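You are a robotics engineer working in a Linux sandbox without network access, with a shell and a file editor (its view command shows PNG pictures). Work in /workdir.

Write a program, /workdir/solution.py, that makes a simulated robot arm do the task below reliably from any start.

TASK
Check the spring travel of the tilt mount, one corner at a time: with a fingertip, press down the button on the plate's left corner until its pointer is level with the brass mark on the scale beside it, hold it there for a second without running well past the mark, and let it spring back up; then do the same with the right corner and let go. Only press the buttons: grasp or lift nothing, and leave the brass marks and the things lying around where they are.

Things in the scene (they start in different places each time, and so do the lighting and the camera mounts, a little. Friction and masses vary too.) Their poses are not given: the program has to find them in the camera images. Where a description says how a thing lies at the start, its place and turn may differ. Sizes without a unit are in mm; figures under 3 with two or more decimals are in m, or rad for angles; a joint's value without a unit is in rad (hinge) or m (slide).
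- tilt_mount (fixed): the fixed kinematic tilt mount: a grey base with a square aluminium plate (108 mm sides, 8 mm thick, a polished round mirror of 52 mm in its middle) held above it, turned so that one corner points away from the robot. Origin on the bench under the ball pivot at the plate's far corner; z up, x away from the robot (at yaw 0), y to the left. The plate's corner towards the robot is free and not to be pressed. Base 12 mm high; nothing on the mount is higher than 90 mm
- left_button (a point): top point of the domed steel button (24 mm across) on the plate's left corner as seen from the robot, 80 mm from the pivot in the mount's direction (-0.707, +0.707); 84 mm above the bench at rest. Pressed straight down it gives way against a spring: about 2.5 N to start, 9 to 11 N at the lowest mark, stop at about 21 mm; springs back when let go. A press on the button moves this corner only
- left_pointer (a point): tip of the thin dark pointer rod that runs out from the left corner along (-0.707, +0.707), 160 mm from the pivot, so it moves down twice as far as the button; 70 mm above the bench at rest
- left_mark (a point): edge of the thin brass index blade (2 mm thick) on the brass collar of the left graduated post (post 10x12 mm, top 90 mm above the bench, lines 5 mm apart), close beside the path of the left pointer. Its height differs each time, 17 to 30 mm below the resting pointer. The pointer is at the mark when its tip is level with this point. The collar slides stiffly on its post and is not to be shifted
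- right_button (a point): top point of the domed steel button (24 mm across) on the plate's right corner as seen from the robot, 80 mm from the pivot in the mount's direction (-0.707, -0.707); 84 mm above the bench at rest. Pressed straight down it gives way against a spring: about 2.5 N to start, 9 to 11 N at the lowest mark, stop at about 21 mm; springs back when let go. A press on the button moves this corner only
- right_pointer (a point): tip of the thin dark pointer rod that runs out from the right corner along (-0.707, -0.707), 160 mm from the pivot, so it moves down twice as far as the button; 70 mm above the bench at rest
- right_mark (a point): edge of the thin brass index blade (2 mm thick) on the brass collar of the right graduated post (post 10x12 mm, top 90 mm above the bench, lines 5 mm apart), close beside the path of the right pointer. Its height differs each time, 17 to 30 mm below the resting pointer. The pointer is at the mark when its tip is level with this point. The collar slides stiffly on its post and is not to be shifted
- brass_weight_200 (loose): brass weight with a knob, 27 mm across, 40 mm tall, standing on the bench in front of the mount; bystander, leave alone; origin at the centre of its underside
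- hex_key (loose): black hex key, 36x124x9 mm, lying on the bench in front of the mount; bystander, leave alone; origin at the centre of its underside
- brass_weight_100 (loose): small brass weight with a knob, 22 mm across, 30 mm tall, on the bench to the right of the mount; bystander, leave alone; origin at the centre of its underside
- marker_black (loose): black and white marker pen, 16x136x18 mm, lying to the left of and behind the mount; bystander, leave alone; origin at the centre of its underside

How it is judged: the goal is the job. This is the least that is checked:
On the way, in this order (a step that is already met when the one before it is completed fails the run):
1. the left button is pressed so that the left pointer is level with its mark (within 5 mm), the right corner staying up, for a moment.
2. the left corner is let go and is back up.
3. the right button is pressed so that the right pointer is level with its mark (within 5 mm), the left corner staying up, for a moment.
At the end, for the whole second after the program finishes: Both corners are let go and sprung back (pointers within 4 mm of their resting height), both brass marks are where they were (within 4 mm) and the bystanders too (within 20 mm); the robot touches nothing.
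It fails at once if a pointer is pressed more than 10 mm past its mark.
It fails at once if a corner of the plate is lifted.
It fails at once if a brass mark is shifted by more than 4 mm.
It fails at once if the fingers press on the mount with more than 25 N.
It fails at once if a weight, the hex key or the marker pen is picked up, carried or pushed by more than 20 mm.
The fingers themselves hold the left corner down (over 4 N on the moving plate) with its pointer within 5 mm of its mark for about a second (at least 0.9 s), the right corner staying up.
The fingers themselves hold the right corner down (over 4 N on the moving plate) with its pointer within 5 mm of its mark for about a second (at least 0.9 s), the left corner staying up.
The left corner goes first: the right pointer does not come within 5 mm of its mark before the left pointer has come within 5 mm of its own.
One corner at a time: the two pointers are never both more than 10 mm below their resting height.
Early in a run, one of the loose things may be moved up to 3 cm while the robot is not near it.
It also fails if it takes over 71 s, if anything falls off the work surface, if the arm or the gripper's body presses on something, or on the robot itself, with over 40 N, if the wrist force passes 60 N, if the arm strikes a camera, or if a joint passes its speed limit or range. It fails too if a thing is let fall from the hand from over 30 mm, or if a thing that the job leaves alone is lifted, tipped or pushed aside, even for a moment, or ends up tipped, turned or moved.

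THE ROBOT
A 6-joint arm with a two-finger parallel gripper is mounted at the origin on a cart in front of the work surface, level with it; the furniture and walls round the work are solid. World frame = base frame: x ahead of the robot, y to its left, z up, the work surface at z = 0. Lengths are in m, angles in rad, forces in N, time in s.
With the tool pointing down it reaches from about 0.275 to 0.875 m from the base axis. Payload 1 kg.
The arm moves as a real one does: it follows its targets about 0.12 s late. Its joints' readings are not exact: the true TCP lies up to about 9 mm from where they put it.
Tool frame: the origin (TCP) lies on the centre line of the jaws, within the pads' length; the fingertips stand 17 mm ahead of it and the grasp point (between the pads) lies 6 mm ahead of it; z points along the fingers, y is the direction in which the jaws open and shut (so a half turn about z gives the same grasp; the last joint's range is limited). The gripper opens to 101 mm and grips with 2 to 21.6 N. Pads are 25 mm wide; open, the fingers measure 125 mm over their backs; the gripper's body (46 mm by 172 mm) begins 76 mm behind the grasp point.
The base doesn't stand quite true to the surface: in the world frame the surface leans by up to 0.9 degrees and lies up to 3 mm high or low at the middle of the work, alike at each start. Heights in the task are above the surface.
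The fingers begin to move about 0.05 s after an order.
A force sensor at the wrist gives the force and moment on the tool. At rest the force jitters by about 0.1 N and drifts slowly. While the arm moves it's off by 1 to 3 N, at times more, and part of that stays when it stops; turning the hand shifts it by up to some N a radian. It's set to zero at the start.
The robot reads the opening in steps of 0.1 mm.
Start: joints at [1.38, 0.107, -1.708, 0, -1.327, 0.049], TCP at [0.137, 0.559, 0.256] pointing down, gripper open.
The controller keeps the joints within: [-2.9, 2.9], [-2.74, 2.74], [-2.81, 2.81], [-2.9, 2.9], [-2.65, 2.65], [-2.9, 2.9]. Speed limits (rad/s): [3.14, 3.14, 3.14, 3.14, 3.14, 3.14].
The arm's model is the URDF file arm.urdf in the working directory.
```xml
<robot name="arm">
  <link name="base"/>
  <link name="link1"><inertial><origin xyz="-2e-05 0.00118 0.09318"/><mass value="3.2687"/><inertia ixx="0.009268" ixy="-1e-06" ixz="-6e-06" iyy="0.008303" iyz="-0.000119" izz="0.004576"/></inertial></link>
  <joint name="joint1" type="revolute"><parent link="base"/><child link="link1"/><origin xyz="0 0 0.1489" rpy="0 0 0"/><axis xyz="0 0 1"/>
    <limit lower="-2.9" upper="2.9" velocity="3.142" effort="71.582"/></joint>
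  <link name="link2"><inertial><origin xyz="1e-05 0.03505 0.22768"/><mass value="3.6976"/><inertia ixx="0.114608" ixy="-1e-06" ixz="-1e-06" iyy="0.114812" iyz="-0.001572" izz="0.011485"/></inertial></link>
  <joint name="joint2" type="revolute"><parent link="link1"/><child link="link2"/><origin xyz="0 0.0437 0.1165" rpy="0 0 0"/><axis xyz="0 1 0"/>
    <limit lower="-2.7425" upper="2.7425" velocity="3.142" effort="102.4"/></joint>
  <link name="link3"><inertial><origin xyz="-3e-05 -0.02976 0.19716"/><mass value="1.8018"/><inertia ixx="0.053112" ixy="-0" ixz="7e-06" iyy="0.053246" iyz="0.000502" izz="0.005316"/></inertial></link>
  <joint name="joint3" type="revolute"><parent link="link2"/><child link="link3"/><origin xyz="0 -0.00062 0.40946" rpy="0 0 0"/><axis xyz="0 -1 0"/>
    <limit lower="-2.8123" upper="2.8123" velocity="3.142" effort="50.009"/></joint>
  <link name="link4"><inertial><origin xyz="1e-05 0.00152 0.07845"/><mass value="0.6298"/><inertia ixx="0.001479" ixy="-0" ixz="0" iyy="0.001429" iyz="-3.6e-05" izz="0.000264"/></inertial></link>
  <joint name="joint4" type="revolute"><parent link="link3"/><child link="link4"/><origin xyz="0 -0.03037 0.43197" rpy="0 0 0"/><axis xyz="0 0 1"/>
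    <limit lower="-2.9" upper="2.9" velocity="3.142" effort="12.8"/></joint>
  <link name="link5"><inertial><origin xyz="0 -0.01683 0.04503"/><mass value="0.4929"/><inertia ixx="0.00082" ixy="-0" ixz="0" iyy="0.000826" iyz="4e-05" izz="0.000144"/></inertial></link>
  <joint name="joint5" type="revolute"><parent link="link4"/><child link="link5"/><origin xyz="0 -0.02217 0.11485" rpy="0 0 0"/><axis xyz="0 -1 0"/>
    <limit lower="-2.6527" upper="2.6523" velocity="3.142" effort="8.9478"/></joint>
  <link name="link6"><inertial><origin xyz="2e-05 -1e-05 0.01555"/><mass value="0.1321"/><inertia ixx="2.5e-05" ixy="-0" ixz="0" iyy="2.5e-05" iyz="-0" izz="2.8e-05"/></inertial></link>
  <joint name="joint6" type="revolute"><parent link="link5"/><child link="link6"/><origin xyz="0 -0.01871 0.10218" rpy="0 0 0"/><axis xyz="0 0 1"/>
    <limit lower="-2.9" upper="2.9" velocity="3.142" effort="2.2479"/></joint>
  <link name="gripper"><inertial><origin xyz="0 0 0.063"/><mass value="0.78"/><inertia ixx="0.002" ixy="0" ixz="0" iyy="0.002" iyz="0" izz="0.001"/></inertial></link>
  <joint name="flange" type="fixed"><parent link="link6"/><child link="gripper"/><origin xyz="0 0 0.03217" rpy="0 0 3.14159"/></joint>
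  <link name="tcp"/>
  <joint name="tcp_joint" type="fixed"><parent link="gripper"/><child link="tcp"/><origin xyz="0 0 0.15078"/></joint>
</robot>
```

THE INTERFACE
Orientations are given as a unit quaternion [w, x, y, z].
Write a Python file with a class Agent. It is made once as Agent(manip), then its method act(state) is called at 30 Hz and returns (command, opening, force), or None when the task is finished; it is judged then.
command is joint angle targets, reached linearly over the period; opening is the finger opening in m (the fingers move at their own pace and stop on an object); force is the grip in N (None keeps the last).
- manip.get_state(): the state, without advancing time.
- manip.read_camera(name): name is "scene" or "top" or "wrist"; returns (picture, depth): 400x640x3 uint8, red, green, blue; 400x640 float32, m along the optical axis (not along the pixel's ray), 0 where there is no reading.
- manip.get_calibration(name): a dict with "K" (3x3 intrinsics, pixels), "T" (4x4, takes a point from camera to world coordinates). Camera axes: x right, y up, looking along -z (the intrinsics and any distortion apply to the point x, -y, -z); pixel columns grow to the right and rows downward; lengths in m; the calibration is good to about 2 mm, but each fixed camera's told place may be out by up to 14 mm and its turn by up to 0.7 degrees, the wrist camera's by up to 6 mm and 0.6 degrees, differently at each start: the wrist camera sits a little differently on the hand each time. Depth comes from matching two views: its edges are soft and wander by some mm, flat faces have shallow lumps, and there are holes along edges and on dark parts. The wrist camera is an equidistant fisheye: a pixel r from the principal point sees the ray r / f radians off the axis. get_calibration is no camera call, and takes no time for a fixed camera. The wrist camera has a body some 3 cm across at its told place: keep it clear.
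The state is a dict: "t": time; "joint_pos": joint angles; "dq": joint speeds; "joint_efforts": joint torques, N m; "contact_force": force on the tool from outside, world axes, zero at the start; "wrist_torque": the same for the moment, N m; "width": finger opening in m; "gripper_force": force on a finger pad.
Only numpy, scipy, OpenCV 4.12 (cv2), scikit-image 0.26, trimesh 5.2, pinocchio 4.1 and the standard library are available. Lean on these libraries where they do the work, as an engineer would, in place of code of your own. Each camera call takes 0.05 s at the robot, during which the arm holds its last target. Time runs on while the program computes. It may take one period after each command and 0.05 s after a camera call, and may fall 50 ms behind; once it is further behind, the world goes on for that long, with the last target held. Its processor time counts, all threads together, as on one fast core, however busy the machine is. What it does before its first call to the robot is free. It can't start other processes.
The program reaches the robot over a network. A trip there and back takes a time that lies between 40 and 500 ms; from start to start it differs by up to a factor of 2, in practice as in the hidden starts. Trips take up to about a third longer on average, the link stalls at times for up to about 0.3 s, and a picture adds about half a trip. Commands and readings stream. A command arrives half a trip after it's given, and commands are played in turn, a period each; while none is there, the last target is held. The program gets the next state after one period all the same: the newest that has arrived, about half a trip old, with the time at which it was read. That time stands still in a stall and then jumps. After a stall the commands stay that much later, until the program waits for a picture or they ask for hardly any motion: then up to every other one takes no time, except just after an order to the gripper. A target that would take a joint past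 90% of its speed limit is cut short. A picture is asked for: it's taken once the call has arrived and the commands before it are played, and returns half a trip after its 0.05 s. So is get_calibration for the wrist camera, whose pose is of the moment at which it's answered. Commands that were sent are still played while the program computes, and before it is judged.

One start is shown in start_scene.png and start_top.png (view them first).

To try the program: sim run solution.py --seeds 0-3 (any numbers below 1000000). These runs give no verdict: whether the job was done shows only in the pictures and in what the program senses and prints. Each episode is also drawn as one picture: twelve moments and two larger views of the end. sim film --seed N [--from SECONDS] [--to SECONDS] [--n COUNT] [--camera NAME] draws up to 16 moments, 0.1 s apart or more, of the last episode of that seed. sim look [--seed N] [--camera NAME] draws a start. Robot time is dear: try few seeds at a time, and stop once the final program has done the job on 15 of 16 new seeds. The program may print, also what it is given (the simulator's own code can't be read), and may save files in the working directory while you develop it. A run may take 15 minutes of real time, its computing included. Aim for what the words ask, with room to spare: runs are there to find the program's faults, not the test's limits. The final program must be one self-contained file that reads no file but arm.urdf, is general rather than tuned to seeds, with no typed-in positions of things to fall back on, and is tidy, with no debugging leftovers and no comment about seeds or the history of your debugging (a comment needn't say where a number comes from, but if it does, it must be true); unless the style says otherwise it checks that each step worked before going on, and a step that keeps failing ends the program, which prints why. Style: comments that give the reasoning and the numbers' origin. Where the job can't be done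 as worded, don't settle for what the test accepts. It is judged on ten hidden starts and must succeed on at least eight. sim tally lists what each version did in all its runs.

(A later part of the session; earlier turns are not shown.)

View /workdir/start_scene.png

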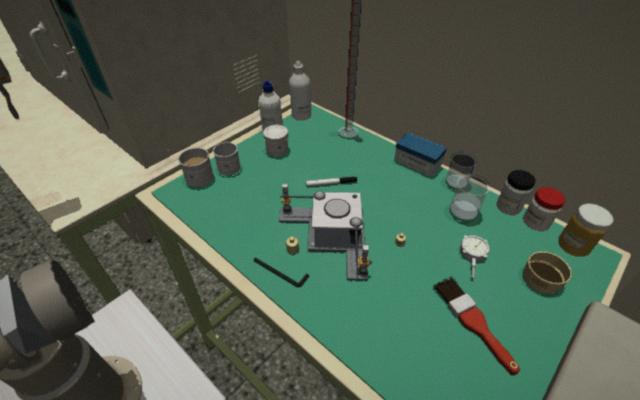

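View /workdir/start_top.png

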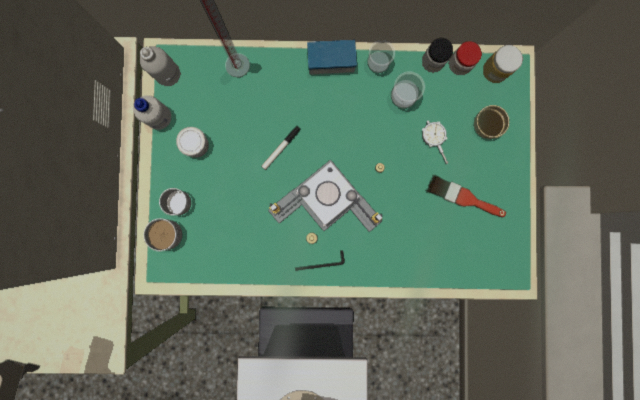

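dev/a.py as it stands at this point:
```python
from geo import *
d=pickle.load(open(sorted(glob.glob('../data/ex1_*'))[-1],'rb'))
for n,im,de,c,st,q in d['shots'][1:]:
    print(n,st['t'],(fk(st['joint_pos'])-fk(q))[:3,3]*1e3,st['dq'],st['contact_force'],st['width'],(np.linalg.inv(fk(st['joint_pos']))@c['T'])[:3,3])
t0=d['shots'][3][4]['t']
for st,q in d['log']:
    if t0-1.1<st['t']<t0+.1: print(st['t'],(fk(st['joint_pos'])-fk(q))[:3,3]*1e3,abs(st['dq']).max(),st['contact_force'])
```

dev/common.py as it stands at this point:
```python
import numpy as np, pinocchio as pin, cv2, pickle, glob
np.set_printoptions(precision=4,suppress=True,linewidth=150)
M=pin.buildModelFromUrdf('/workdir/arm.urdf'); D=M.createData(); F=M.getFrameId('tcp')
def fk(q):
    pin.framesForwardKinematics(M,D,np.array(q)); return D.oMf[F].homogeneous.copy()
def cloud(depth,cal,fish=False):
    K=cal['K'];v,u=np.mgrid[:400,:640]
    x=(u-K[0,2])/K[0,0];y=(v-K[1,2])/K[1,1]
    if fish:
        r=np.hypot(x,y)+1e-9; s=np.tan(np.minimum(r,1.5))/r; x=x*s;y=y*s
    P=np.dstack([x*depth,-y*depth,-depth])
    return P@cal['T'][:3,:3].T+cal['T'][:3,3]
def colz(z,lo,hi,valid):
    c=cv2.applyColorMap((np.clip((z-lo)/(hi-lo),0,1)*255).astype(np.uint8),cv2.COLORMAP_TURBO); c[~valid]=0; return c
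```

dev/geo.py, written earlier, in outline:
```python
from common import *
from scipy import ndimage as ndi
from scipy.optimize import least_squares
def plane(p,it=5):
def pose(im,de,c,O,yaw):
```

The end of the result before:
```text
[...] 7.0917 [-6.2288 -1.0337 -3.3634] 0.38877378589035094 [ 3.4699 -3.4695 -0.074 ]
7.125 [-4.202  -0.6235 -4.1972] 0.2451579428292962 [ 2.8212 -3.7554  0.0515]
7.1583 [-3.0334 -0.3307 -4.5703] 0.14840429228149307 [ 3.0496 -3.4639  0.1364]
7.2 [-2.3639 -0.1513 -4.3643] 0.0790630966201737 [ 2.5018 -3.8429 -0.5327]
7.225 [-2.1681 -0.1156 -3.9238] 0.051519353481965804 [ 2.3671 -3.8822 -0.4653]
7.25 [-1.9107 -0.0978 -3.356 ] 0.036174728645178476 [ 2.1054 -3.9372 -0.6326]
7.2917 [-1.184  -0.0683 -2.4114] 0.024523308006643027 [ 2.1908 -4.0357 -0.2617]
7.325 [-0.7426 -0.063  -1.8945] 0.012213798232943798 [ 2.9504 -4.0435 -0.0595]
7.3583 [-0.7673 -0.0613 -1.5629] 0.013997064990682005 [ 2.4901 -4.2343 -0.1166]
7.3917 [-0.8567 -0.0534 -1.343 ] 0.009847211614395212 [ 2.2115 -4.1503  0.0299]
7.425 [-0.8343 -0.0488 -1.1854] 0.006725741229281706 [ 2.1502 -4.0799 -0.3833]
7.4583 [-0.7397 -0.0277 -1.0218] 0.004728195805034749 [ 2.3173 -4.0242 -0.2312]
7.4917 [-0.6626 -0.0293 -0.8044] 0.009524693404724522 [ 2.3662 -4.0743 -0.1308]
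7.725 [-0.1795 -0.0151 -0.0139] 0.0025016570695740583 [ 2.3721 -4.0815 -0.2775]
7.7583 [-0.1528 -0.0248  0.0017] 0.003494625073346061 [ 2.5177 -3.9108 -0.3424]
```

```bash
cd /workdir; cat > solution.py <<'E'
"""Check the spring travel of the tilt mount: press each button to its mark, left then right.

The top camera finds the mount roughly. Everything finer is measured in the wrist camera's
depth, and always as a difference within one picture (fingertip against button, collar against
bench, plate against bench), so the errors of the joint readings and of the camera's told pose
cancel. The pointers are thin and dark and give poor depth, but they are fixed to the plate,
whose broad face gives its tilt very well: a pointer's drop is read from that tilt.

Mount frame used here: origin on the bench under the pivot, axis 0 along the left pointer,
axis 1 along the right pointer, axis 2 up. A side's number is the axis of its pointer.
Lengths are in m, angles in rad, forces in N, times in s.
"""
import cv2
import numpy as np
import pinocchio as pin
from scipy import ndimage
from scipy.optimize import least_squares

PERIOD = 1 / 30
SIDES = ("left", "right")

# The mount, from the task's description.
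PLATE_SIDE = 0.108
BUTTON_ARM, BUTTON_TOP = 0.080, 0.084
POINTER_ARM, POINTER_REST = 0.160, 0.070
POST_TOP = 0.090
MARK_DROP_RANGE = (0.017, 0.030)
LEVER = POINTER_ARM / BUTTON_ARM
AXIS0_FROM_YAW = 0.75 * np.pi  # the left pointer runs along (-0.707, +0.707)

# The mount, measured in close wrist pictures.
PLATE_TOP = 0.074
PLATE_CENTRE = np.array([0.040, 0.040])
POST_CENTRE = np.array([0.160, -0.016])  # along its pointer, and across it
POST_HALF = np.array([0.006, 0.005])
COLLAR_HALF = np.array([0.010, 0.009])
BLADE_BELOW_COLLAR_TOP = 0.005  # the blade sits half way up the 10 mm collar

# The hand, from the robot's description.
TIP_AHEAD = 0.017
PAD_HALF_WIDTH = 0.0125
GRIP = 20.0  # near the 21.6 N limit, so that the domed button cannot part the shut fingers

# Motion.
SWING_RADIUS, SWING_HEIGHT = 0.38, 0.27  # a cabinet's corner stands 0.58 from the base axis
SURVEY_TIP = np.array([0.085, 0.085, 0.145])  # mount frame; shows the plate and both posts
HOVER_GAP = 0.016  # tip 10 mm above the highest part of the mount
JOINT_SPEED = 1.3  # peak; about 40 % of the limit
TRAVEL_SPEED, RELEASE_SPEED, PRESS_SPEED = 0.20, 0.04, 0.025  # peaks
SETTLE_TIME = 0.5  # the 0.12 s lag, and the slow creep onto the target that follows it
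FORCE_LIMIT = 17.0  # the lowest mark takes 11 N, the sensor adds up to 3 N, 25 N is forbidden

# What counts as done; all well inside the 4 to 5 mm that the task allows.
CENTRE_TOLERANCE = 0.0015
LEVEL_TOLERANCE = 0.001
HOLD_TOLERANCE = 0.0025
REST_TOLERANCE = 0.002
MARK_TOLERANCE = 0.002
FIRST_STROKE_SHORT = 0.008  # at the pointer: covers 4 mm of error in the fingertip's height
HOLD_TIME = 1.0
TRIES = 3
MAX_CORRECTIONS = 5


class StepFailed(Exception):
    """A step did not pass its check; the message says why."""


# ---------------------------------------------------------------- geometry

def transform(pose, points):
    return points @ pose[:3, :3].T + pose[:3, 3]


def planar_pose(x, y, angle):
    return pin.SE3(pin.utils.rotate("z", float(angle)), np.array([x, y, 0.0])).homogeneous


def hand_down(position, heading):
    """Tool pose with the fingers down and the camera's side (tool x) towards `heading`."""
    rotation = pin.utils.rotate("z", float(heading)) @ np.diag([1.0, -1.0, -1.0])
    return pin.SE3(rotation, np.array(position, float)).homogeneous


def smooth_steps(distance, peak_speed):
    """Fractions of a minimum-jerk move, one a period. Its peak speed is 1.875 times its mean."""
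    count = int(np.ceil(max(0.3, 1.875 * distance / peak_speed) / PERIOD))
    s = np.arange(1, count + 1) / count
    return s ** 3 * (10 - 15 * s + 6 * s ** 2)


def fit_plane(points):
    """Trimmed fit of z = a x + b y + c. Returns (a, b, c) and the inliers' scatter."""
    design = np.c_[points[:, :2], np.ones(len(points))]
    keep = np.ones(len(points), bool)
    for _ in range(8):
        plane = np.linalg.lstsq(design[keep], points[keep, 2], rcond=None)[0]
        error = np.abs(points[:, 2] - design @ plane)
        scatter = 1.48 * np.median(error[keep])  # median deviation to standard deviation
        keep = error <= 2.5 * scatter
    return plane, scatter


class Arm:
    """Kinematics of the TCP."""

    def __init__(self):
        self.model = pin.buildModelFromUrdf("arm.urdf")
        self.data = self.model.createData()
        self.tcp = self.model.getFrameId("tcp")

    def pose(self, joints):
        pin.framesForwardKinematics(self.model, self.data, joints)
        return self.data.oMf[self.tcp].homogeneous.copy()

    def solve(self, goal, joints):
        """Damped Newton steps from `joints`, kept small so the arm keeps its posture."""
        for _ in range(60):
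            now = self.pose(joints)
            error = np.r_[goal[:3, 3] - now[:3, 3], pin.log3(goal[:3, :3] @ now[:3, :3].T)]
            if np.abs(error).max() < 1e-6:
                return joints
            jacobian = pin.computeFrameJacobian(
                self.model, self.data, joints, self.tcp, pin.LOCAL_WORLD_ALIGNED)
            step = np.linalg.solve(jacobian.T @ jacobian + 1e-6 * np.eye(6), jacobian.T @ error)
            joints = np.clip(joints + step * min(1.0, 0.3 / np.abs(step).max()),
                             self.model.lowerPositionLimit + 0.02,
                             self.model.upperPositionLimit - 0.02)
        raise StepFailed(f"the hand cannot reach {goal[:3, 3].round(3)}")


# ---------------------------------------------------------------- perception

def camera_points(depth, intrinsics, fisheye):
    """A point in the camera's frame for each pixel, NaN where there is no reading."""
    rows, columns = np.indices(depth.shape)
    x = (columns - intrinsics[0, 2]) / intrinsics[0, 0]
    y = (rows - intrinsics[1, 2]) / intrinsics[1, 1]
    if fisheye:
        angle = np.clip(np.hypot(x, y), 1e-9, 1.5)
        stretch = np.tan(angle) / angle
        x, y = x * stretch, y * stretch
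    depth = np.where(depth > 0, depth, np.nan)
    return np.dstack([x * depth, -y * depth, -depth])


def set_on_bench(frame, world, radius):
    """Tip and lift `frame` onto the bench seen within `radius` of its origin."""
    points = transform(np.linalg.inv(frame), world[::3, ::3].reshape(-1, 3))
    # 35 mm covers the told camera pose's error plus the bench's lean.
    points = points[(np.hypot(*points[:, :2].T) < radius) & (np.abs(points[:, 2]) < 0.035)]
    if len(points) < 500:
        raise StepFailed("too little of the bench is seen")
    (a, b, height), _ = fit_plane(points)
    lean = pin.Quaternion.FromTwoVectors(np.array([0.0, 0.0, 1.0]), np.array([-a, -b, 1.0]))
    return frame @ pin.SE3(lean.matrix(), np.array([0.0, 0.0, height])).homogeneous


def from_post(points, side):
    """Distances of mount-frame points from a post's axis, along its pointer and across it."""
    return np.abs(points[..., [side, 1 - side]] - POST_CENTRE)


def find_mount(world):
    """The mount's frame from the top view: a plate-sized square with a post off two corners."""
    bench = set_on_bench(np.eye(4), world, 0.875)  # the arm's reach
    points = transform(np.linalg.inv(bench), world)
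    raised = np.abs(points[..., 2] - PLATE_TOP) < 0.022
    # Closing fills the holes in the depth; opening (about 17 mm) cuts off rods and posts.
    blobs = ndimage.binary_closing(raised, np.ones((3, 3)))
    labels, count = ndimage.label(ndimage.binary_opening(blobs, np.ones((7, 7))))
    best, best_score = None, 0
    for label in range(1, count + 1):
        blob = points[(labels == label) & raised][:, :2].astype(np.float32)
        centre, size, degrees = cv2.minAreaRect(blob)
        if np.abs(np.array(size) - PLATE_SIDE).max() > 0.015:
            continue
        for quarter in range(4):
            frame = (planar_pose(*centre, np.radians(degrees + 90 * quarter))
                     @ planar_pose(*-PLATE_CENTRE, 0))
            local = transform(np.linalg.inv(frame), points[raised])
            score = min((from_post(local, side) < 0.018).all(axis=1).sum() for side in (0, 1))
            if score > best_score:
                best, best_score = bench @ frame, score
    if best is None:
        raise StepFailed("the top camera shows no plate with two posts")
    return best


def refine_mount(world, guess):
    """The mount's frame from a wrist view of the plate at rest, by fitting its outline."""
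    frame = set_on_bench(guess, world, 0.25)
    points = transform(np.linalg.inv(frame), world)
    near = np.linalg.norm(points[..., :2] - PLATE_CENTRE, axis=2) < 0.13
    # From 3 mm under the face up to the buttons' tops, so that the plate is one solid blob.
    plate = near & (points[..., 2] > PLATE_TOP - 0.003) & (points[..., 2] < BUTTON_TOP + 0.002)
    solid = ndimage.binary_fill_holes(plate)
    labels, count = ndimage.label(ndimage.binary_opening(solid, iterations=7))  # drops the rods
    if count == 0:
        raise StepFailed("the wrist camera shows no plate")
    body = labels == 1 + np.argmax(np.bincount(labels.ravel())[1:])
    rim = ndimage.binary_dilation(body, iterations=2) & plate
    rim &= ~ndimage.binary_erosion(solid)
    outline = points[rim][:, :2]
    centre, _, degrees = cv2.minAreaRect(points[body & plate][:, :2].astype(np.float32))

    def off_square(p):
        local = (outline - p[:2]) @ pin.utils.rotate("z", p[2])[:2, :2]
        return np.abs(local).max(axis=1) - p[3] / 2

    # The robust loss ignores the stretch of outline that the fingers hide. The side is left
    # free because the depth's soft edges shrink the plate a little.
    start = [*centre, np.radians((degrees + 45) % 90 - 45), PLATE_SIDE]
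    fit = least_squares(off_square, start, loss="cauchy", f_scale=0.0007, x_scale=[1, 1, 20, 1])
    if abs(fit.x[3] - PLATE_SIDE) > 0.004 or np.median(np.abs(fit.fun)) > 0.0015:
        raise StepFailed("the plate's outline does not fit its square")
    return frame @ planar_pose(*fit.x[:3]) @ planar_pose(*-PLATE_CENTRE, 0)


def pointer_drops(points):
    """How far the left and the right pointer are below rest, from the tilt of the plate."""
    points = points[::2, ::2].reshape(-1, 3)
    xy = points[:, :2]
    # The bare face only: 6 mm in from the edges, and within the 27 mm that it can sink.
    face = (np.abs(xy - PLATE_CENTRE) < PLATE_SIDE / 2 - 0.006).all(axis=1)
    face &= (points[:, 2] > PLATE_TOP - 0.030) & (points[:, 2] < PLATE_TOP + 0.004)
    # Left out, with a margin: the mirror in its ring, the pivot's cap, the buttons.
    for centre, radius in ((PLATE_CENTRE, 0.034), ((0, 0), 0.010),
                           ((BUTTON_ARM, 0), 0.019), ((0, BUTTON_ARM), 0.019)):
        face &= np.linalg.norm(xy - centre, axis=1) > radius
    if face.sum() < 300:
        raise StepFailed("too little of the plate is seen")
    plane, scatter = fit_plane(points[face])
    # However it tilts, the face is flat and keeps its height over the pivot.
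    if scatter > 0.002 or abs(plane[2] - PLATE_TOP) > 0.003:
        raise StepFailed("the plate's face does not fit a plane through the pivot")
    return -POINTER_ARM * np.sin(np.arctan(plane[:2]))


def mark_drop(points, picture, side):
    """How far a mark is below the resting pointer, or None if its collar is not seen.

    The blade is only some pixels wide, so the collar's top face is measured in its place.
    """
    offset = from_post(points, side)
    # 1 mm of margin keeps the upright faces of the collar and the post out.
    ring = (offset < COLLAR_HALF - 0.001).all(axis=2) & (offset > POST_HALF + 0.001).any(axis=2)
    # Brass shows over twice as much red as blue, in shadow too; the greys about the same.
    brass = picture[..., 0] > 1.6 * picture[..., 2].astype(float)
    heights = points[ring & brass & (points[..., 2] < POINTER_REST)][:, 2]
    if len(heights) == 0:
        return None
    # Soft edges smear some pixels up and down, so take the densest 2 mm of heights.
    layers = np.abs(heights[:, None] - heights) < 0.001
    top = heights[layers[layers.sum(axis=1).argmax()]]
    if len(top) < 12:
        return None
    return POINTER_REST - (top.mean() - BLADE_BELOW_COLLAR_TOP)


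def find_fingertip(points):
    """The middle of the shut fingers' tip, given the wrist view in the told tool frame.

    It differs from (0, 0, TIP_AHEAD) by the error in the camera's told pose: up to 6 mm, plus
    2 mm for its turn. The windows below leave room for that.
    """
    points = points.reshape(-1, 3)
    x, y, z = points.T
    fingers = (np.abs(x - PAD_HALF_WIDTH) < 0.010) & (np.abs(y) < 0.025) & (z < TIP_AHEAD + 0.010)
    shank = fingers & (z > -0.025) & (z < 0.005)
    if shank.sum() < 200:
        raise StepFailed("the wrist camera does not show the fingers")
    # The camera sees the fingers' flat side, half a pad's width from their middle.
    side = np.median(x[shank])
    flat = np.abs(x - side) < 0.0015
    middle = np.percentile(y[shank & flat], [5, 95]).mean()
    end = np.percentile(z[fingers & flat & (z > -0.010)], 99)
    tip = np.array([side - PAD_HALF_WIDTH, middle, end])
    if np.linalg.norm(tip - [0, 0, TIP_AHEAD]) > 0.012:
        raise StepFailed(f"the fingertip is seen at an unlikely place, {tip.round(3)}")
    return tip


# ---------------------------------------------------------------- behaviour

class Agent:
    """The job is written as generators, which yield once for each period's command."""

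    def __init__(self, manip):
        self.manip = manip
        self.arm = Arm()
        self.job = self.run()
        self.state = None
        self.joints = None  # the last command
        self.wrist_intrinsics = None
        self.camera_on_hand = None
        self.tip = None  # tool frame, as the wrist camera sees it
        self.mount = None
        self.mark_readings = ([], [])

    def act(self, state):
        self.state = state
        if self.joints is None:
            self.joints = np.array(state["joint_pos"])
        try:
            next(self.job)
        except StopIteration:
            return None
        return self.joints, 0.0, GRIP

    def run(self):
        try:
            self.mount = yield from self.retry(self.locate)
            yield from self.approach()
            yield from self.retry(self.survey)
            for side in (0, 1):
                yield from self.retry(self.check_corner, side)
            yield from self.move_tip(SURVEY_TIP)
            yield from self.retry(self.confirm_undisturbed)
            print("Done: both corners were held at their marks and sprang back.")
        except StepFailed as reason:
            print(f"Stopped: {reason}.")

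    def retry(self, step, *args):
        for attempt in range(1, TRIES + 1):
            try:
                return (yield from step(*args))
            except StepFailed as reason:
                if attempt == TRIES:
                    raise StepFailed(f"{step.__name__} failed {TRIES} times: {reason}") from None
                print(f"Trying {step.__name__} again: {reason}.")

    # ------------------------------------------------------------ moving

    def move_joints(self, goal):
        start = self.joints
        for s in smooth_steps(np.abs(goal - start).max(), JOINT_SPEED):
            self.joints = start + s * (goal - start)
            yield

    def move_by(self, shift, speed, free_force=None):
        """Move the hand in a straight line; with `free_force`, stop if it is pushed too hard."""
        pose = self.arm.pose(self.joints)
        start = pose[:3, 3].copy()
        for s in smooth_steps(np.linalg.norm(shift), speed):
            if free_force is not None and self.load(free_force) > FORCE_LIMIT:
                raise StepFailed(f"the fingers met {self.load(free_force):.0f} N")
            pose[:3, 3] = start + s * shift
            self.joints = self.arm.solve(pose, self.joints)
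            yield

    def move_tip(self, place):
        """Bring the fingertip to a point of the mount's frame."""
        tip = transform(self.arm.pose(self.joints), self.tip)
        yield from self.move_by(transform(self.mount, place) - tip, TRAVEL_SPEED)

    def load(self, free_force):
        return np.linalg.norm(self.state["contact_force"] - free_force)

    def settle(self):
        """Wait until the readings, which may come late, show the arm standing at its target."""
        for tick in range(int(4.0 / PERIOD)):
            still = np.abs(self.state["dq"]).max() < 0.015  # noise at rest is about 0.003
            there = np.abs(self.state["joint_pos"] - self.joints).max() < 0.01
            if tick * PERIOD >= SETTLE_TIME and still and there:
                return
            yield
        raise StepFailed("the arm does not come to rest at its target")

    # ------------------------------------------------------------ looking

    def look(self):
        """A wrist picture from the arm at rest, its points in the world, and the hand's pose."""
        yield from self.settle()
        picture, depth = self.manip.read_camera("wrist")
        hand = self.arm.pose(np.array(self.manip.get_state()["joint_pos"]))
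        if self.camera_on_hand is None:  # asked for once, as each call costs a network trip
            calibration = self.manip.get_calibration("wrist")
            self.wrist_intrinsics = calibration["K"]
            self.camera_on_hand = np.linalg.inv(hand) @ calibration["T"]
        points = camera_points(depth, self.wrist_intrinsics, fisheye=True)
        return picture, transform(hand @ self.camera_on_hand, points), hand

    def read_resting_mount(self, picture, world):
        """Refresh the mount's frame, check that both corners are up, and note the marks."""
        self.mount = refine_mount(world, self.mount)
        points = transform(np.linalg.inv(self.mount), world)
        drops = pointer_drops(points)
        if np.abs(drops).max() > REST_TOLERANCE:
            raise StepFailed(f"the pointers are {(1e3 * drops).round(1)} mm below rest")
        marks = [mark_drop(points, picture, side) for side in (0, 1)]
        for readings, mark in zip(self.mark_readings, marks):
            if mark is not None:
                readings.append(mark)
        return marks

    def read_pointer(self, side):
        """The pressed pointer's drop; the other corner has to be up."""
        _, world, _ = yield from self.look()
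        frame = set_on_bench(self.mount, world, 0.25)
        drops = pointer_drops(transform(np.linalg.inv(frame), world))
        if abs(drops[1 - side]) > REST_TOLERANCE:
            raise StepFailed(f"the {SIDES[1 - side]} corner moved {1e3 * drops[1 - side]:.1f} mm")
        return drops[side]

    def agreed_mark(self, side):
        """The mark's drop, once two or more pictures agree on a possible value."""
        readings = np.array(self.mark_readings[side])
        if len(readings) >= 2:
            mark = np.median(readings)
            agreeing = (np.abs(readings - mark) < MARK_TOLERANCE / 2).sum()
            low, high = MARK_DROP_RANGE
            if agreeing >= 2 and low - MARK_TOLERANCE < mark < high + MARK_TOLERANCE:
                return mark
        raise StepFailed(f"the {SIDES[side]} mark is unclear: {(1e3 * readings).round(1)} mm")

    # ------------------------------------------------------------ steps

    def locate(self):
        yield
        _, depth = self.manip.read_camera("top")
        calibration = self.manip.get_calibration("top")
        points = camera_points(depth, calibration["K"], fisheye=False)
        return find_mount(transform(calibration["T"], points))

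    def approach(self):
        """Draw the hand in, swing it round to the mount, and reach out to the survey pose.

        The camera ends on the far side of the fingers, where it sees the plate and both
        collars from above either button, so the hand need not turn again.
        """
        survey = transform(self.mount, SURVEY_TIP + [0, 0, TIP_AHEAD])
        for x, y in (self.arm.pose(self.joints)[:2, 3], survey[:2]):
            azimuth = np.arctan2(y, x)
            place = [SWING_RADIUS * np.cos(azimuth), SWING_RADIUS * np.sin(azimuth), SWING_HEIGHT]
            first_guess = np.r_[azimuth, self.joints[1:]]
            yield from self.move_joints(self.arm.solve(hand_down(place, azimuth), first_guess))
        yaw = np.arctan2(self.mount[1, 0], self.mount[0, 0]) - AXIS0_FROM_YAW
        yield from self.move_joints(self.arm.solve(hand_down(survey, yaw), self.joints))

    def survey(self):
        picture, world, hand = yield from self.look()
        if self.state["width"] > 0.003:
            raise StepFailed("the fingers are not shut")
        self.tip = find_fingertip(transform(np.linalg.inv(hand), world))
        self.read_resting_mount(picture, world)

    def centre_over_button(self, side):
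        """Hover over the button's top; returns the gap that is left down to it."""
        button = np.array([0.0, 0.0, BUTTON_TOP])
        button[side] = BUTTON_ARM
        yield from self.move_tip(button + [0, 0, HOVER_GAP])
        for _ in range(MAX_CORRECTIONS):
            picture, world, hand = yield from self.look()
            self.read_resting_mount(picture, world)
            miss = transform(np.linalg.inv(self.mount) @ hand, self.tip) - button
            if np.hypot(*miss[:2]) < CENTRE_TOLERANCE:
                return miss[2]
            yield from self.move_by(-self.mount[:3, :2] @ miss[:2], RELEASE_SPEED)
        raise StepFailed(f"the fingertip does not centre over the {SIDES[side]} button")

    def press_and_hold(self, side, mark, gap):
        """Come down on the mark from above, and hold there.

        The pointer moves at most LEVER times as far as the hand (less when the arm gives), so
        a stroke of the remaining error over LEVER cannot carry it past the mark.
        """
        down = -self.mount[:3, 2]
        free_force = np.array(self.state["contact_force"])  # the sensor's offset in this pose
        stroke = gap + (mark - FIRST_STROKE_SHORT) / LEVER
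        for _ in range(MAX_CORRECTIONS):
            yield from self.move_by(stroke * down, PRESS_SPEED, free_force)
            drop = yield from self.read_pointer(side)
            if abs(mark - drop) < LEVEL_TOLERANCE:
                break
            if drop < REST_TOLERANCE and self.load(free_force) > FORCE_LIMIT / 2:
                raise StepFailed(f"the {SIDES[side]} button does not give way")
            stroke = (mark - drop) / LEVER
        else:
            raise StepFailed(f"the {SIDES[side]} pointer stays {1e3 * (mark - drop):.1f} mm off")

        # The hold is timed on the robot's clock, between two pictures that show the pointer
        # level. The second picture's own wait to settle is part of it.
        start = self.manip.get_state()["t"]
        while self.state["t"] - start < HOLD_TIME - SETTLE_TIME:
            yield
        drop = yield from self.read_pointer(side)
        if abs(mark - drop) > HOLD_TOLERANCE:
            raise StepFailed(f"the {SIDES[side]} pointer crept {1e3 * (mark - drop):.1f} mm off")
        print(f"{SIDES[side]}: mark {1e3 * mark:.1f} mm down, pointer {1e3 * drop:.1f} mm down, "
              f"held {self.manip.get_state()['t'] - start:.1f} s "
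              f"with {self.load(free_force):.1f} N")

    def check_corner(self, side):
        """Press one button to its mark, hold, let go, and see the corner back up."""
        gap = yield from self.centre_over_button(side)
        mark = self.agreed_mark(side)
        hover = self.arm.pose(self.joints)[:3, 3]
        try:
            yield from self.press_and_hold(side, mark, gap)
        except StepFailed:
            yield from self.let_go(hover)
            raise
        yield from self.let_go(hover)
        picture, world, _ = yield from self.look()
        self.read_resting_mount(picture, world)

    def let_go(self, hover):
        """Rise slowly, so that the button follows the finger and the plate does not bounce."""
        yield from self.move_by(hover - self.arm.pose(self.joints)[:3, 3], RELEASE_SPEED)

    def confirm_undisturbed(self):
        """From clear of the mount: both corners are up, and both marks are where they were."""
        before = [self.agreed_mark(side) for side in (0, 1)]
        picture, world, _ = yield from self.look()
        for name, was, now in zip(SIDES, before, self.read_resting_mount(picture, world)):
            if now is None or abs(now - was) > MARK_TOLERANCE:
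                raise StepFailed(f"the {name} mark is not seen where it was")
E
cat > dev/a.py <<'E'
import os,sys,time;os.chdir('/workdir');sys.path.insert(0,'.')
from common import *
import solution as S
for f in sorted(glob.glob('data/start_*')):
    im,de,c=pickle.load(open(f,'rb'))['top'];t=time.time()
    print(S.find_mount(S.transform(c['T'],S.camera_points(de,c['K'],False))),time.time()-t)
d=pickle.load(open(sorted(glob.glob('data/ex1_*'))[-1],'rb'))
n,im,de,c,_,_=d['shots'][0]
G=S.find_mount(S.transform(c['T'],S.camera_points(de,c['K'],False)))
for n,im,de,c,st,q in d['shots'][1:]:
    t=time.time();W=S.transform(c['T'],S.camera_points(de,c['K'],True))
    try:
        T=S.refine_mount(W,G);P=S.transform(np.linalg.inv(T),W)
        print(n,T[:3,3],np.degrees(np.arctan2(T[1,0],T[0,0])).round(2),S.pointer_drops(P)*1e3,[round(1e3*(S.mark_drop(P,im,s) or 0),2) for s in(0,1)],S.find_fingertip(S.transform(np.linalg.inv(fk(st['joint_pos'])),W))*1e3,round(time.time()-t,2))
    except S.StepFailed as e: print(n,e)
E
python3 dev/a.py
```

```text
[[-0.904  -0.4272 -0.0143  0.6054]
 [ 0.4273 -0.9041 -0.0075  0.0177]
 [-0.0097 -0.0129  0.9999  0.0004]
 [ 0.      0.      0.      1.    ]] 1.0129544734954834
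[[-0.3754 -0.9268 -0.0135  0.6597]
 [ 0.9269 -0.3754  0.0005 -0.077 ]
 [-0.0055 -0.0124  0.9999  0.0123]
 [ 0.      0.      0.      1.    ]] 0.30655837059020996
over [ 0.6549 -0.0801  0.0106] 115.1 [-0.0312 -0.0964] [np.float64(29.78), np.float64(28.16)] [-4.3312  1.8703 13.9041] 0.32
front [ 0.654  -0.0796  0.0098] 115.22 [-0.1663 -0.0105] [np.float64(29.64), np.float64(28.5)] [-4.3262  1.88   13.1259] 0.11
hover0 [ 0.6559 -0.0781  0.0104] 115.22 [-0.1091  0.014 ] [np.float64(29.89), np.float64(28.71)] [-4.2801  1.841  14.1302] 0.15
hover90 [ 0.6594 -0.0754  0.0111] 115.24 [-0.1648 -0.0573] [np.float64(29.73), 0.0] [-4.2924  1.8242 15.7245] 0.11
hover135 [ 0.6612 -0.0763  0.0113] 115.22 [-0.0867 -0.1999] [np.float64(29.93), 0.0] [-4.2264  1.8366 14.7281] 0.12
tilt [ 0.6596 -0.0763  0.0135] 114.76 [-0.1741 -0.1563] [np.float64(29.49), 0.0] [-4.3006  1.823  13.0889] 0.14
x [ 0.6554 -0.0772  0.0103] 115.15 [-0.1013 -0.0334] [np.float64(29.74), np.float64(28.74)] [-4.2298  1.712  13.3817] 0.1
hover0 [ 0.6548 -0.0798  0.0107] 115.28 [0.0082 0.0066] [np.float64(29.63), np.float64(28.62)] [-4.2494  1.8405 14.3938] 0.1
hover90 [ 0.6576 -0.0839  0.0101] 115.13 [-0.1616  0.0442] [0.0, np.float64(28.34)] [-4.2574  1.8189 13.9362] 0.1
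hover135 [ 0.6603 -0.0833  0.0101] 115.32 [-0.1113 -0.2524] [np.float64(29.92), np.float64(28.3)] [-4.284   1.9258 16.0637] 0.11
tilt [ 0.659  -0.0808  0.0115] 115.14 [ 0.0849 -0.0282] [0.0, np.float64(28.62)] [-4.2475  1.6967 13.4151] 0.11
x [ 0.6545 -0.0799  0.0119] 115.24 [ 0.0358 -0.0453] [np.float64(30.06), np.float64(28.34)] [-4.3086  1.8531 14.1131] 0.1
```

```bash
cd /workdir; cat > dev/wrap.py <<'E'

import pickle, time
_A=Agent
class Agent(_A):
    def __init__(s,m):
        super().__init__(m); s.shots=[]; s.log=[]
    def look(s):
        r=yield from super().look()
        s.shots.append((s.manip.get_state()['t'],r[0],r[1].astype(np.float32),r[2],s.mount.copy(),s.camera_on_hand,s.wrist_intrinsics)); return r
    def read_pointer(s,side):
        d=yield from super().read_pointer(side); print('  t %.1f drop %.2f'%(s.state['t'],d*1e3),s.state['contact_force'].round(1)); return d
    def centre_over_button(s,side):
        g=yield from super().centre_over_button(side); print('  t %.1f gap %.1f'%(s.state['t'],g*1e3),(s.tip*1e3).round(1),np.round(np.array(s.mark_readings[side])*1e3,1),s.state['contact_force'].round(1)); return g
    def act(s,st):
        r=super().act(st); s.log.append((st,s.joints))
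        if r is None: pickle.dump(dict(shots=s.shots,log=s.log),open('/workdir/data/run_%d.pkl'%(time.time()*1000),'wb'))
        return r
E
cat solution.py dev/wrap.py > dev/logged.py; sim run dev/logged.py --seeds 0-1
```

```text
seed 0: ran (31.67 s, 2.07 s of it while the program computed)
  peaks (forces smoothed over 0.04 s; joint_speed as a share of its limit): {'wrist_N': 11.51, 'joint_speed': 0.41}
  printed:
      t 6.3 gap 16.9 [-4.2  1.8 13.1] [29.9 29.5] [ 2.4 -4.1  0.1]
      t 9.2 drop 17.43 [-0.9 -2.5  7. ]
      t 10.4 drop 25.98 [-1.1 -2.9  8.9]
      t 11.4 drop 27.84 [-1.2 -3.7  9.1]
      t 12.4 drop 28.40 [-0.5 -4.2  9.6]
      t 13.4 drop 29.29 [-0.4 -4.2  9.8]
      t 14.7 drop 29.41 [-0.5 -4.3  9.9]
    left: mark 29.7 mm down, pointer 29.4 mm down, held 1.2 s with 10.2 N
      t 20.0 gap 15.0 [-4.2  1.8 13.1] [28.3 28.4 28.5 28.5 28.6] [ 2.4 -3.9 -0.1]
      t 22.6 drop 16.39 [-1.  -4.1  6.8]
      t 23.7 drop 25.06 [-1.4 -4.   8.7]
      t 24.8 drop 27.56 [-1.9 -3.8  9.4]
      t 25.8 drop 27.68 [-1.6 -3.7  9.4]
    right: mark 28.5 mm down, pointer 27.7 mm down, held 1.3 s with 10.3 N
    Done: both corners were held at their marks and sprang back.
seed 1: ran (31.62 s, 2.48 s of it while the program computed)
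  peaks (forces smoothed over 0.04 s; joint_speed as a share of its limit): {'wrist_N': 11.06, 'joint_speed': 0.41}
  printed:
      t 7.3 gap 16.3 [-3.2 -4.2 14.5] [20.5 20.7 20.6] [-2.  -0.3 -0.2]
      t 9.8 drop 9.74 [-5.   0.8  5.3]
      t 11.0 drop 17.42 [-5.5  0.5  6.9]
      t 12.0 drop 19.94 [-5.6  0.6  7.4]
      t 13.2 drop 19.77 [-5.7  0.5  7.6]
    left: mark 20.6 mm down, pointer 19.8 mm down, held 1.2 s with 8.6 N
      t 18.2 gap 16.1 [-3.2 -4.2 14.5] [26.5 26.7 26.6 27.  26.7 26.7] [-2.1  0.  -0.1]
      t 20.9 drop 12.63 [-2.8  0.1  5.5]
      t 22.2 drop 21.95 [-2.8  1.6  7.7]
      t 23.4 drop 25.18 [-2.9  2.   8.8]
      t 24.5 drop 26.02 [-2.9  1.9  8.9]
      t 25.7 drop 25.86 [-3.   1.8  8.9]
    right: mark 26.7 mm down, pointer 25.9 mm down, held 1.2 s with 9.2 N
    Done: both corners were held at their marks and sprang back.
seed 0 drawn, picture: /workdir/pics/film_5_0.png
seed 1 drawn, picture: /workdir/pics/film_5_1.png
2 run
```

View /workdir/pics/film_5_0.png

```bash
cd /workdir; cat > dev/chk.py <<'E'
import os,sys,time;os.chdir('/workdir');sys.path.insert(0,'.')
from geo import *
import solution as S
rows=[]
for f in sorted(glob.glob('data/run_*'))[-int(sys.argv[1]):]:
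    d=pickle.load(open(f,'rb'));last={};print(f)
    for t,im,W,hand,mt,coh,K in d['shots'][1:]:
        T=S.set_on_bench(mt,W,.25);P=S.transform(np.linalg.inv(T),W);dr=S.pointer_drops(P);s=int(dr.argmax())
        if dr[s]<.004: continue
        r=(abs(P[...,s]-.135)<.025)&(abs(P[...,1-s])<.002)&(abs(P[...,2]-(.072-dr[s]*P[...,s]/.16))<.008)
        rod=np.median((.072-P[r][:,2])*.16/P[r][:,s]*np.sqrt(1-(dr[s]/.16)**2)) if r.sum() else 0
        st,q=min(d['log'],key=lambda l:abs(l[0]['t']-t))
        print(' t %.1f side %d plate %.2f rod %.2f n %d'%(t,s,dr[s]*1e3,rod*1e3,r.sum()),'hand z %.2f cmd z %.2f'%(hand[2,3]*1e3,fk(q)[2,3]*1e3),'bench z under button %.2f'%(1e3*S.transform(T,np.eye(3)[s]*.08)[2]),st['width'],st['contact_force'])
        last[s]=im[190:380,190:450,::-1]
    rows.append(np.hstack([cv2.resize(np.clip(last[s]*1.5,0,255).astype(np.uint8),None,fx=3,fy=3,interpolation=cv2.INTER_CUBIC) for s in(0,1)]))
cv2.imwrite('pics/a.png',np.vstack(rows[-3:]))
E
python3 dev/chk.py 2
```

View /workdir/pics/a.png

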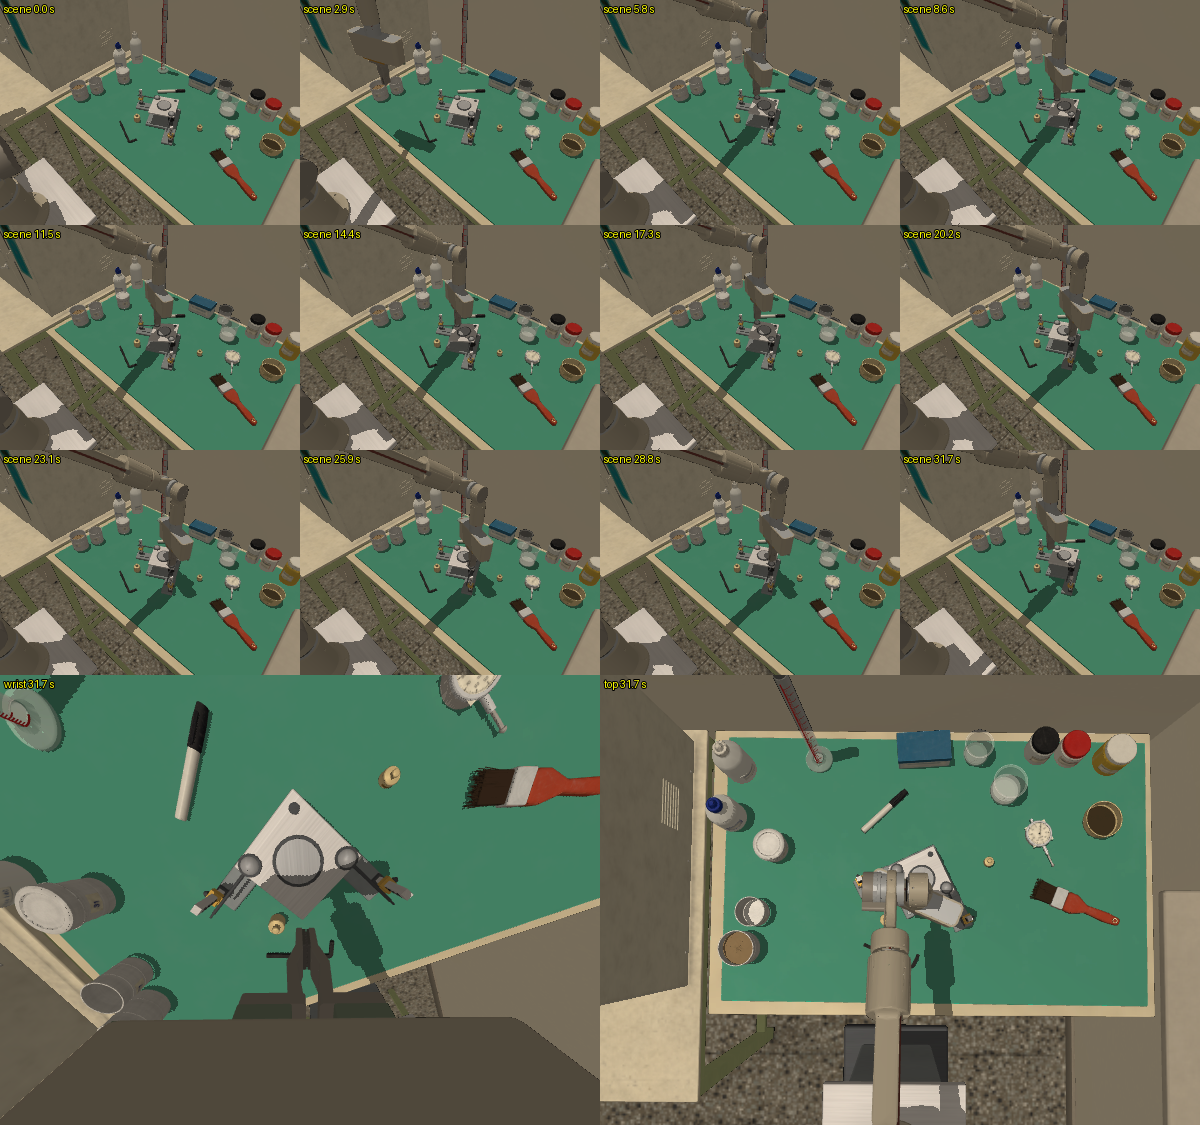

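```text
data/run_1799223170526.pkl
 t 9.4 side 0 plate 17.43 rod 17.74 n 253 hand z 98.22 cmd z 95.59 bench z under button 9.69 0.000505 [-0.769  -2.4719  6.8668]
 t 10.6 side 0 plate 25.98 rod 26.27 n 240 hand z 93.68 cmd z 89.45 bench z under button 9.69 0.000505 [-1.0561 -2.8714  9.018 ]
 t 11.6 side 0 plate 27.84 rod 28.46 n 240 hand z 92.53 cmd z 87.65 bench z under button 9.68 0.000505 [-1.2445 -3.3685  9.3606]
 t 12.6 side 0 plate 28.40 rod 29.08 n 245 hand z 92.21 cmd z 86.73 bench z under button 9.67 0.000505 [-0.4834 -4.2883  9.5211]
 t 13.7 side 0 plate 29.29 rod 29.71 n 233 hand z 91.75 cmd z 86.12 bench z under button 9.63 0.000505 [-0.3367 -4.0411  9.9417]
 t 14.8 side 0 plate 29.41 rod 29.73 n 225 hand z 91.75 cmd z 86.14 bench z under button 9.65 0.000505 [-0.5729 -4.256   9.8353]
 t 22.7 side 1 plate 16.39 rod 16.93 n 245 hand z 98.13 cmd z 95.80 bench z under button 9.13 0.000505 [-0.7766 -3.9664  6.6082]
 t 23.9 side 1 plate 25.06 rod 25.53 n 208 hand z 93.48 cmd z 89.76 bench z under button 9.09 0.000505 [-1.5146 -3.9034  8.764 ]
 t 24.9 side 1 plate 27.56 rod 27.99 n 239 hand z 92.14 cmd z 88.18 bench z under button 9.11 0.000505 [-1.9362 -3.7574  9.319 ]
 t 26.1 side 1 plate 27.68 rod 27.86 n 226 hand z 92.14 cmd z 88.21 bench z under button 9.10 0.000505 [-1.7385 -3.9315  9.3803]
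data/run_1799223171455.pkl
 t 10.1 side 0 plate 9.74 rod 10.38 n 219 hand z 101.06 cmd z 100.45 bench z under button 8.32 0.000505 [-5.2005  0.8347  5.3068]
 t 11.2 side 0 plate 17.42 rod 18.30 n 242 hand z 96.78 cmd z 95.04 bench z under button 8.29 0.000505 [-5.2775  0.7027  7.131 ]
 t 12.1 side 0 plate 19.94 rod 20.79 n 240 hand z 95.45 cmd z 93.56 bench z under button 8.26 0.000505 [-5.5593  0.6362  7.4687]
 t 13.3 side 0 plate 19.77 rod 20.73 n 236 hand z 95.46 cmd z 93.59 bench z under button 8.28 0.000505 [-5.6588  0.7206  7.5637]
 t 21.1 side 1 plate 12.63 rod 13.37 n 242 hand z 100.18 cmd z 98.18 bench z under button 9.00 0.000505 [-2.5408  0.3051  5.5318]
 t 22.3 side 1 plate 21.95 rod 22.71 n 208 hand z 95.08 cmd z 91.08 bench z under button 8.95 0.000505 [-2.6905  1.4042  8.0264]
 t 23.6 side 1 plate 25.18 rod 25.96 n 233 hand z 93.39 cmd z 88.84 bench z under button 9.03 0.000505 [-2.9217  1.895   8.5657]
 t 24.6 side 1 plate 26.02 rod 26.69 n 231 hand z 92.85 cmd z 88.15 bench z under button 8.95 0.000505 [-2.9764  1.883   9.0158]
 t 25.9 side 1 plate 25.86 rod 26.88 n 229 hand z 92.85 cmd z 88.17 bench z under button 8.96 0.000505 [-3.0465  1.8665  8.8316]
```

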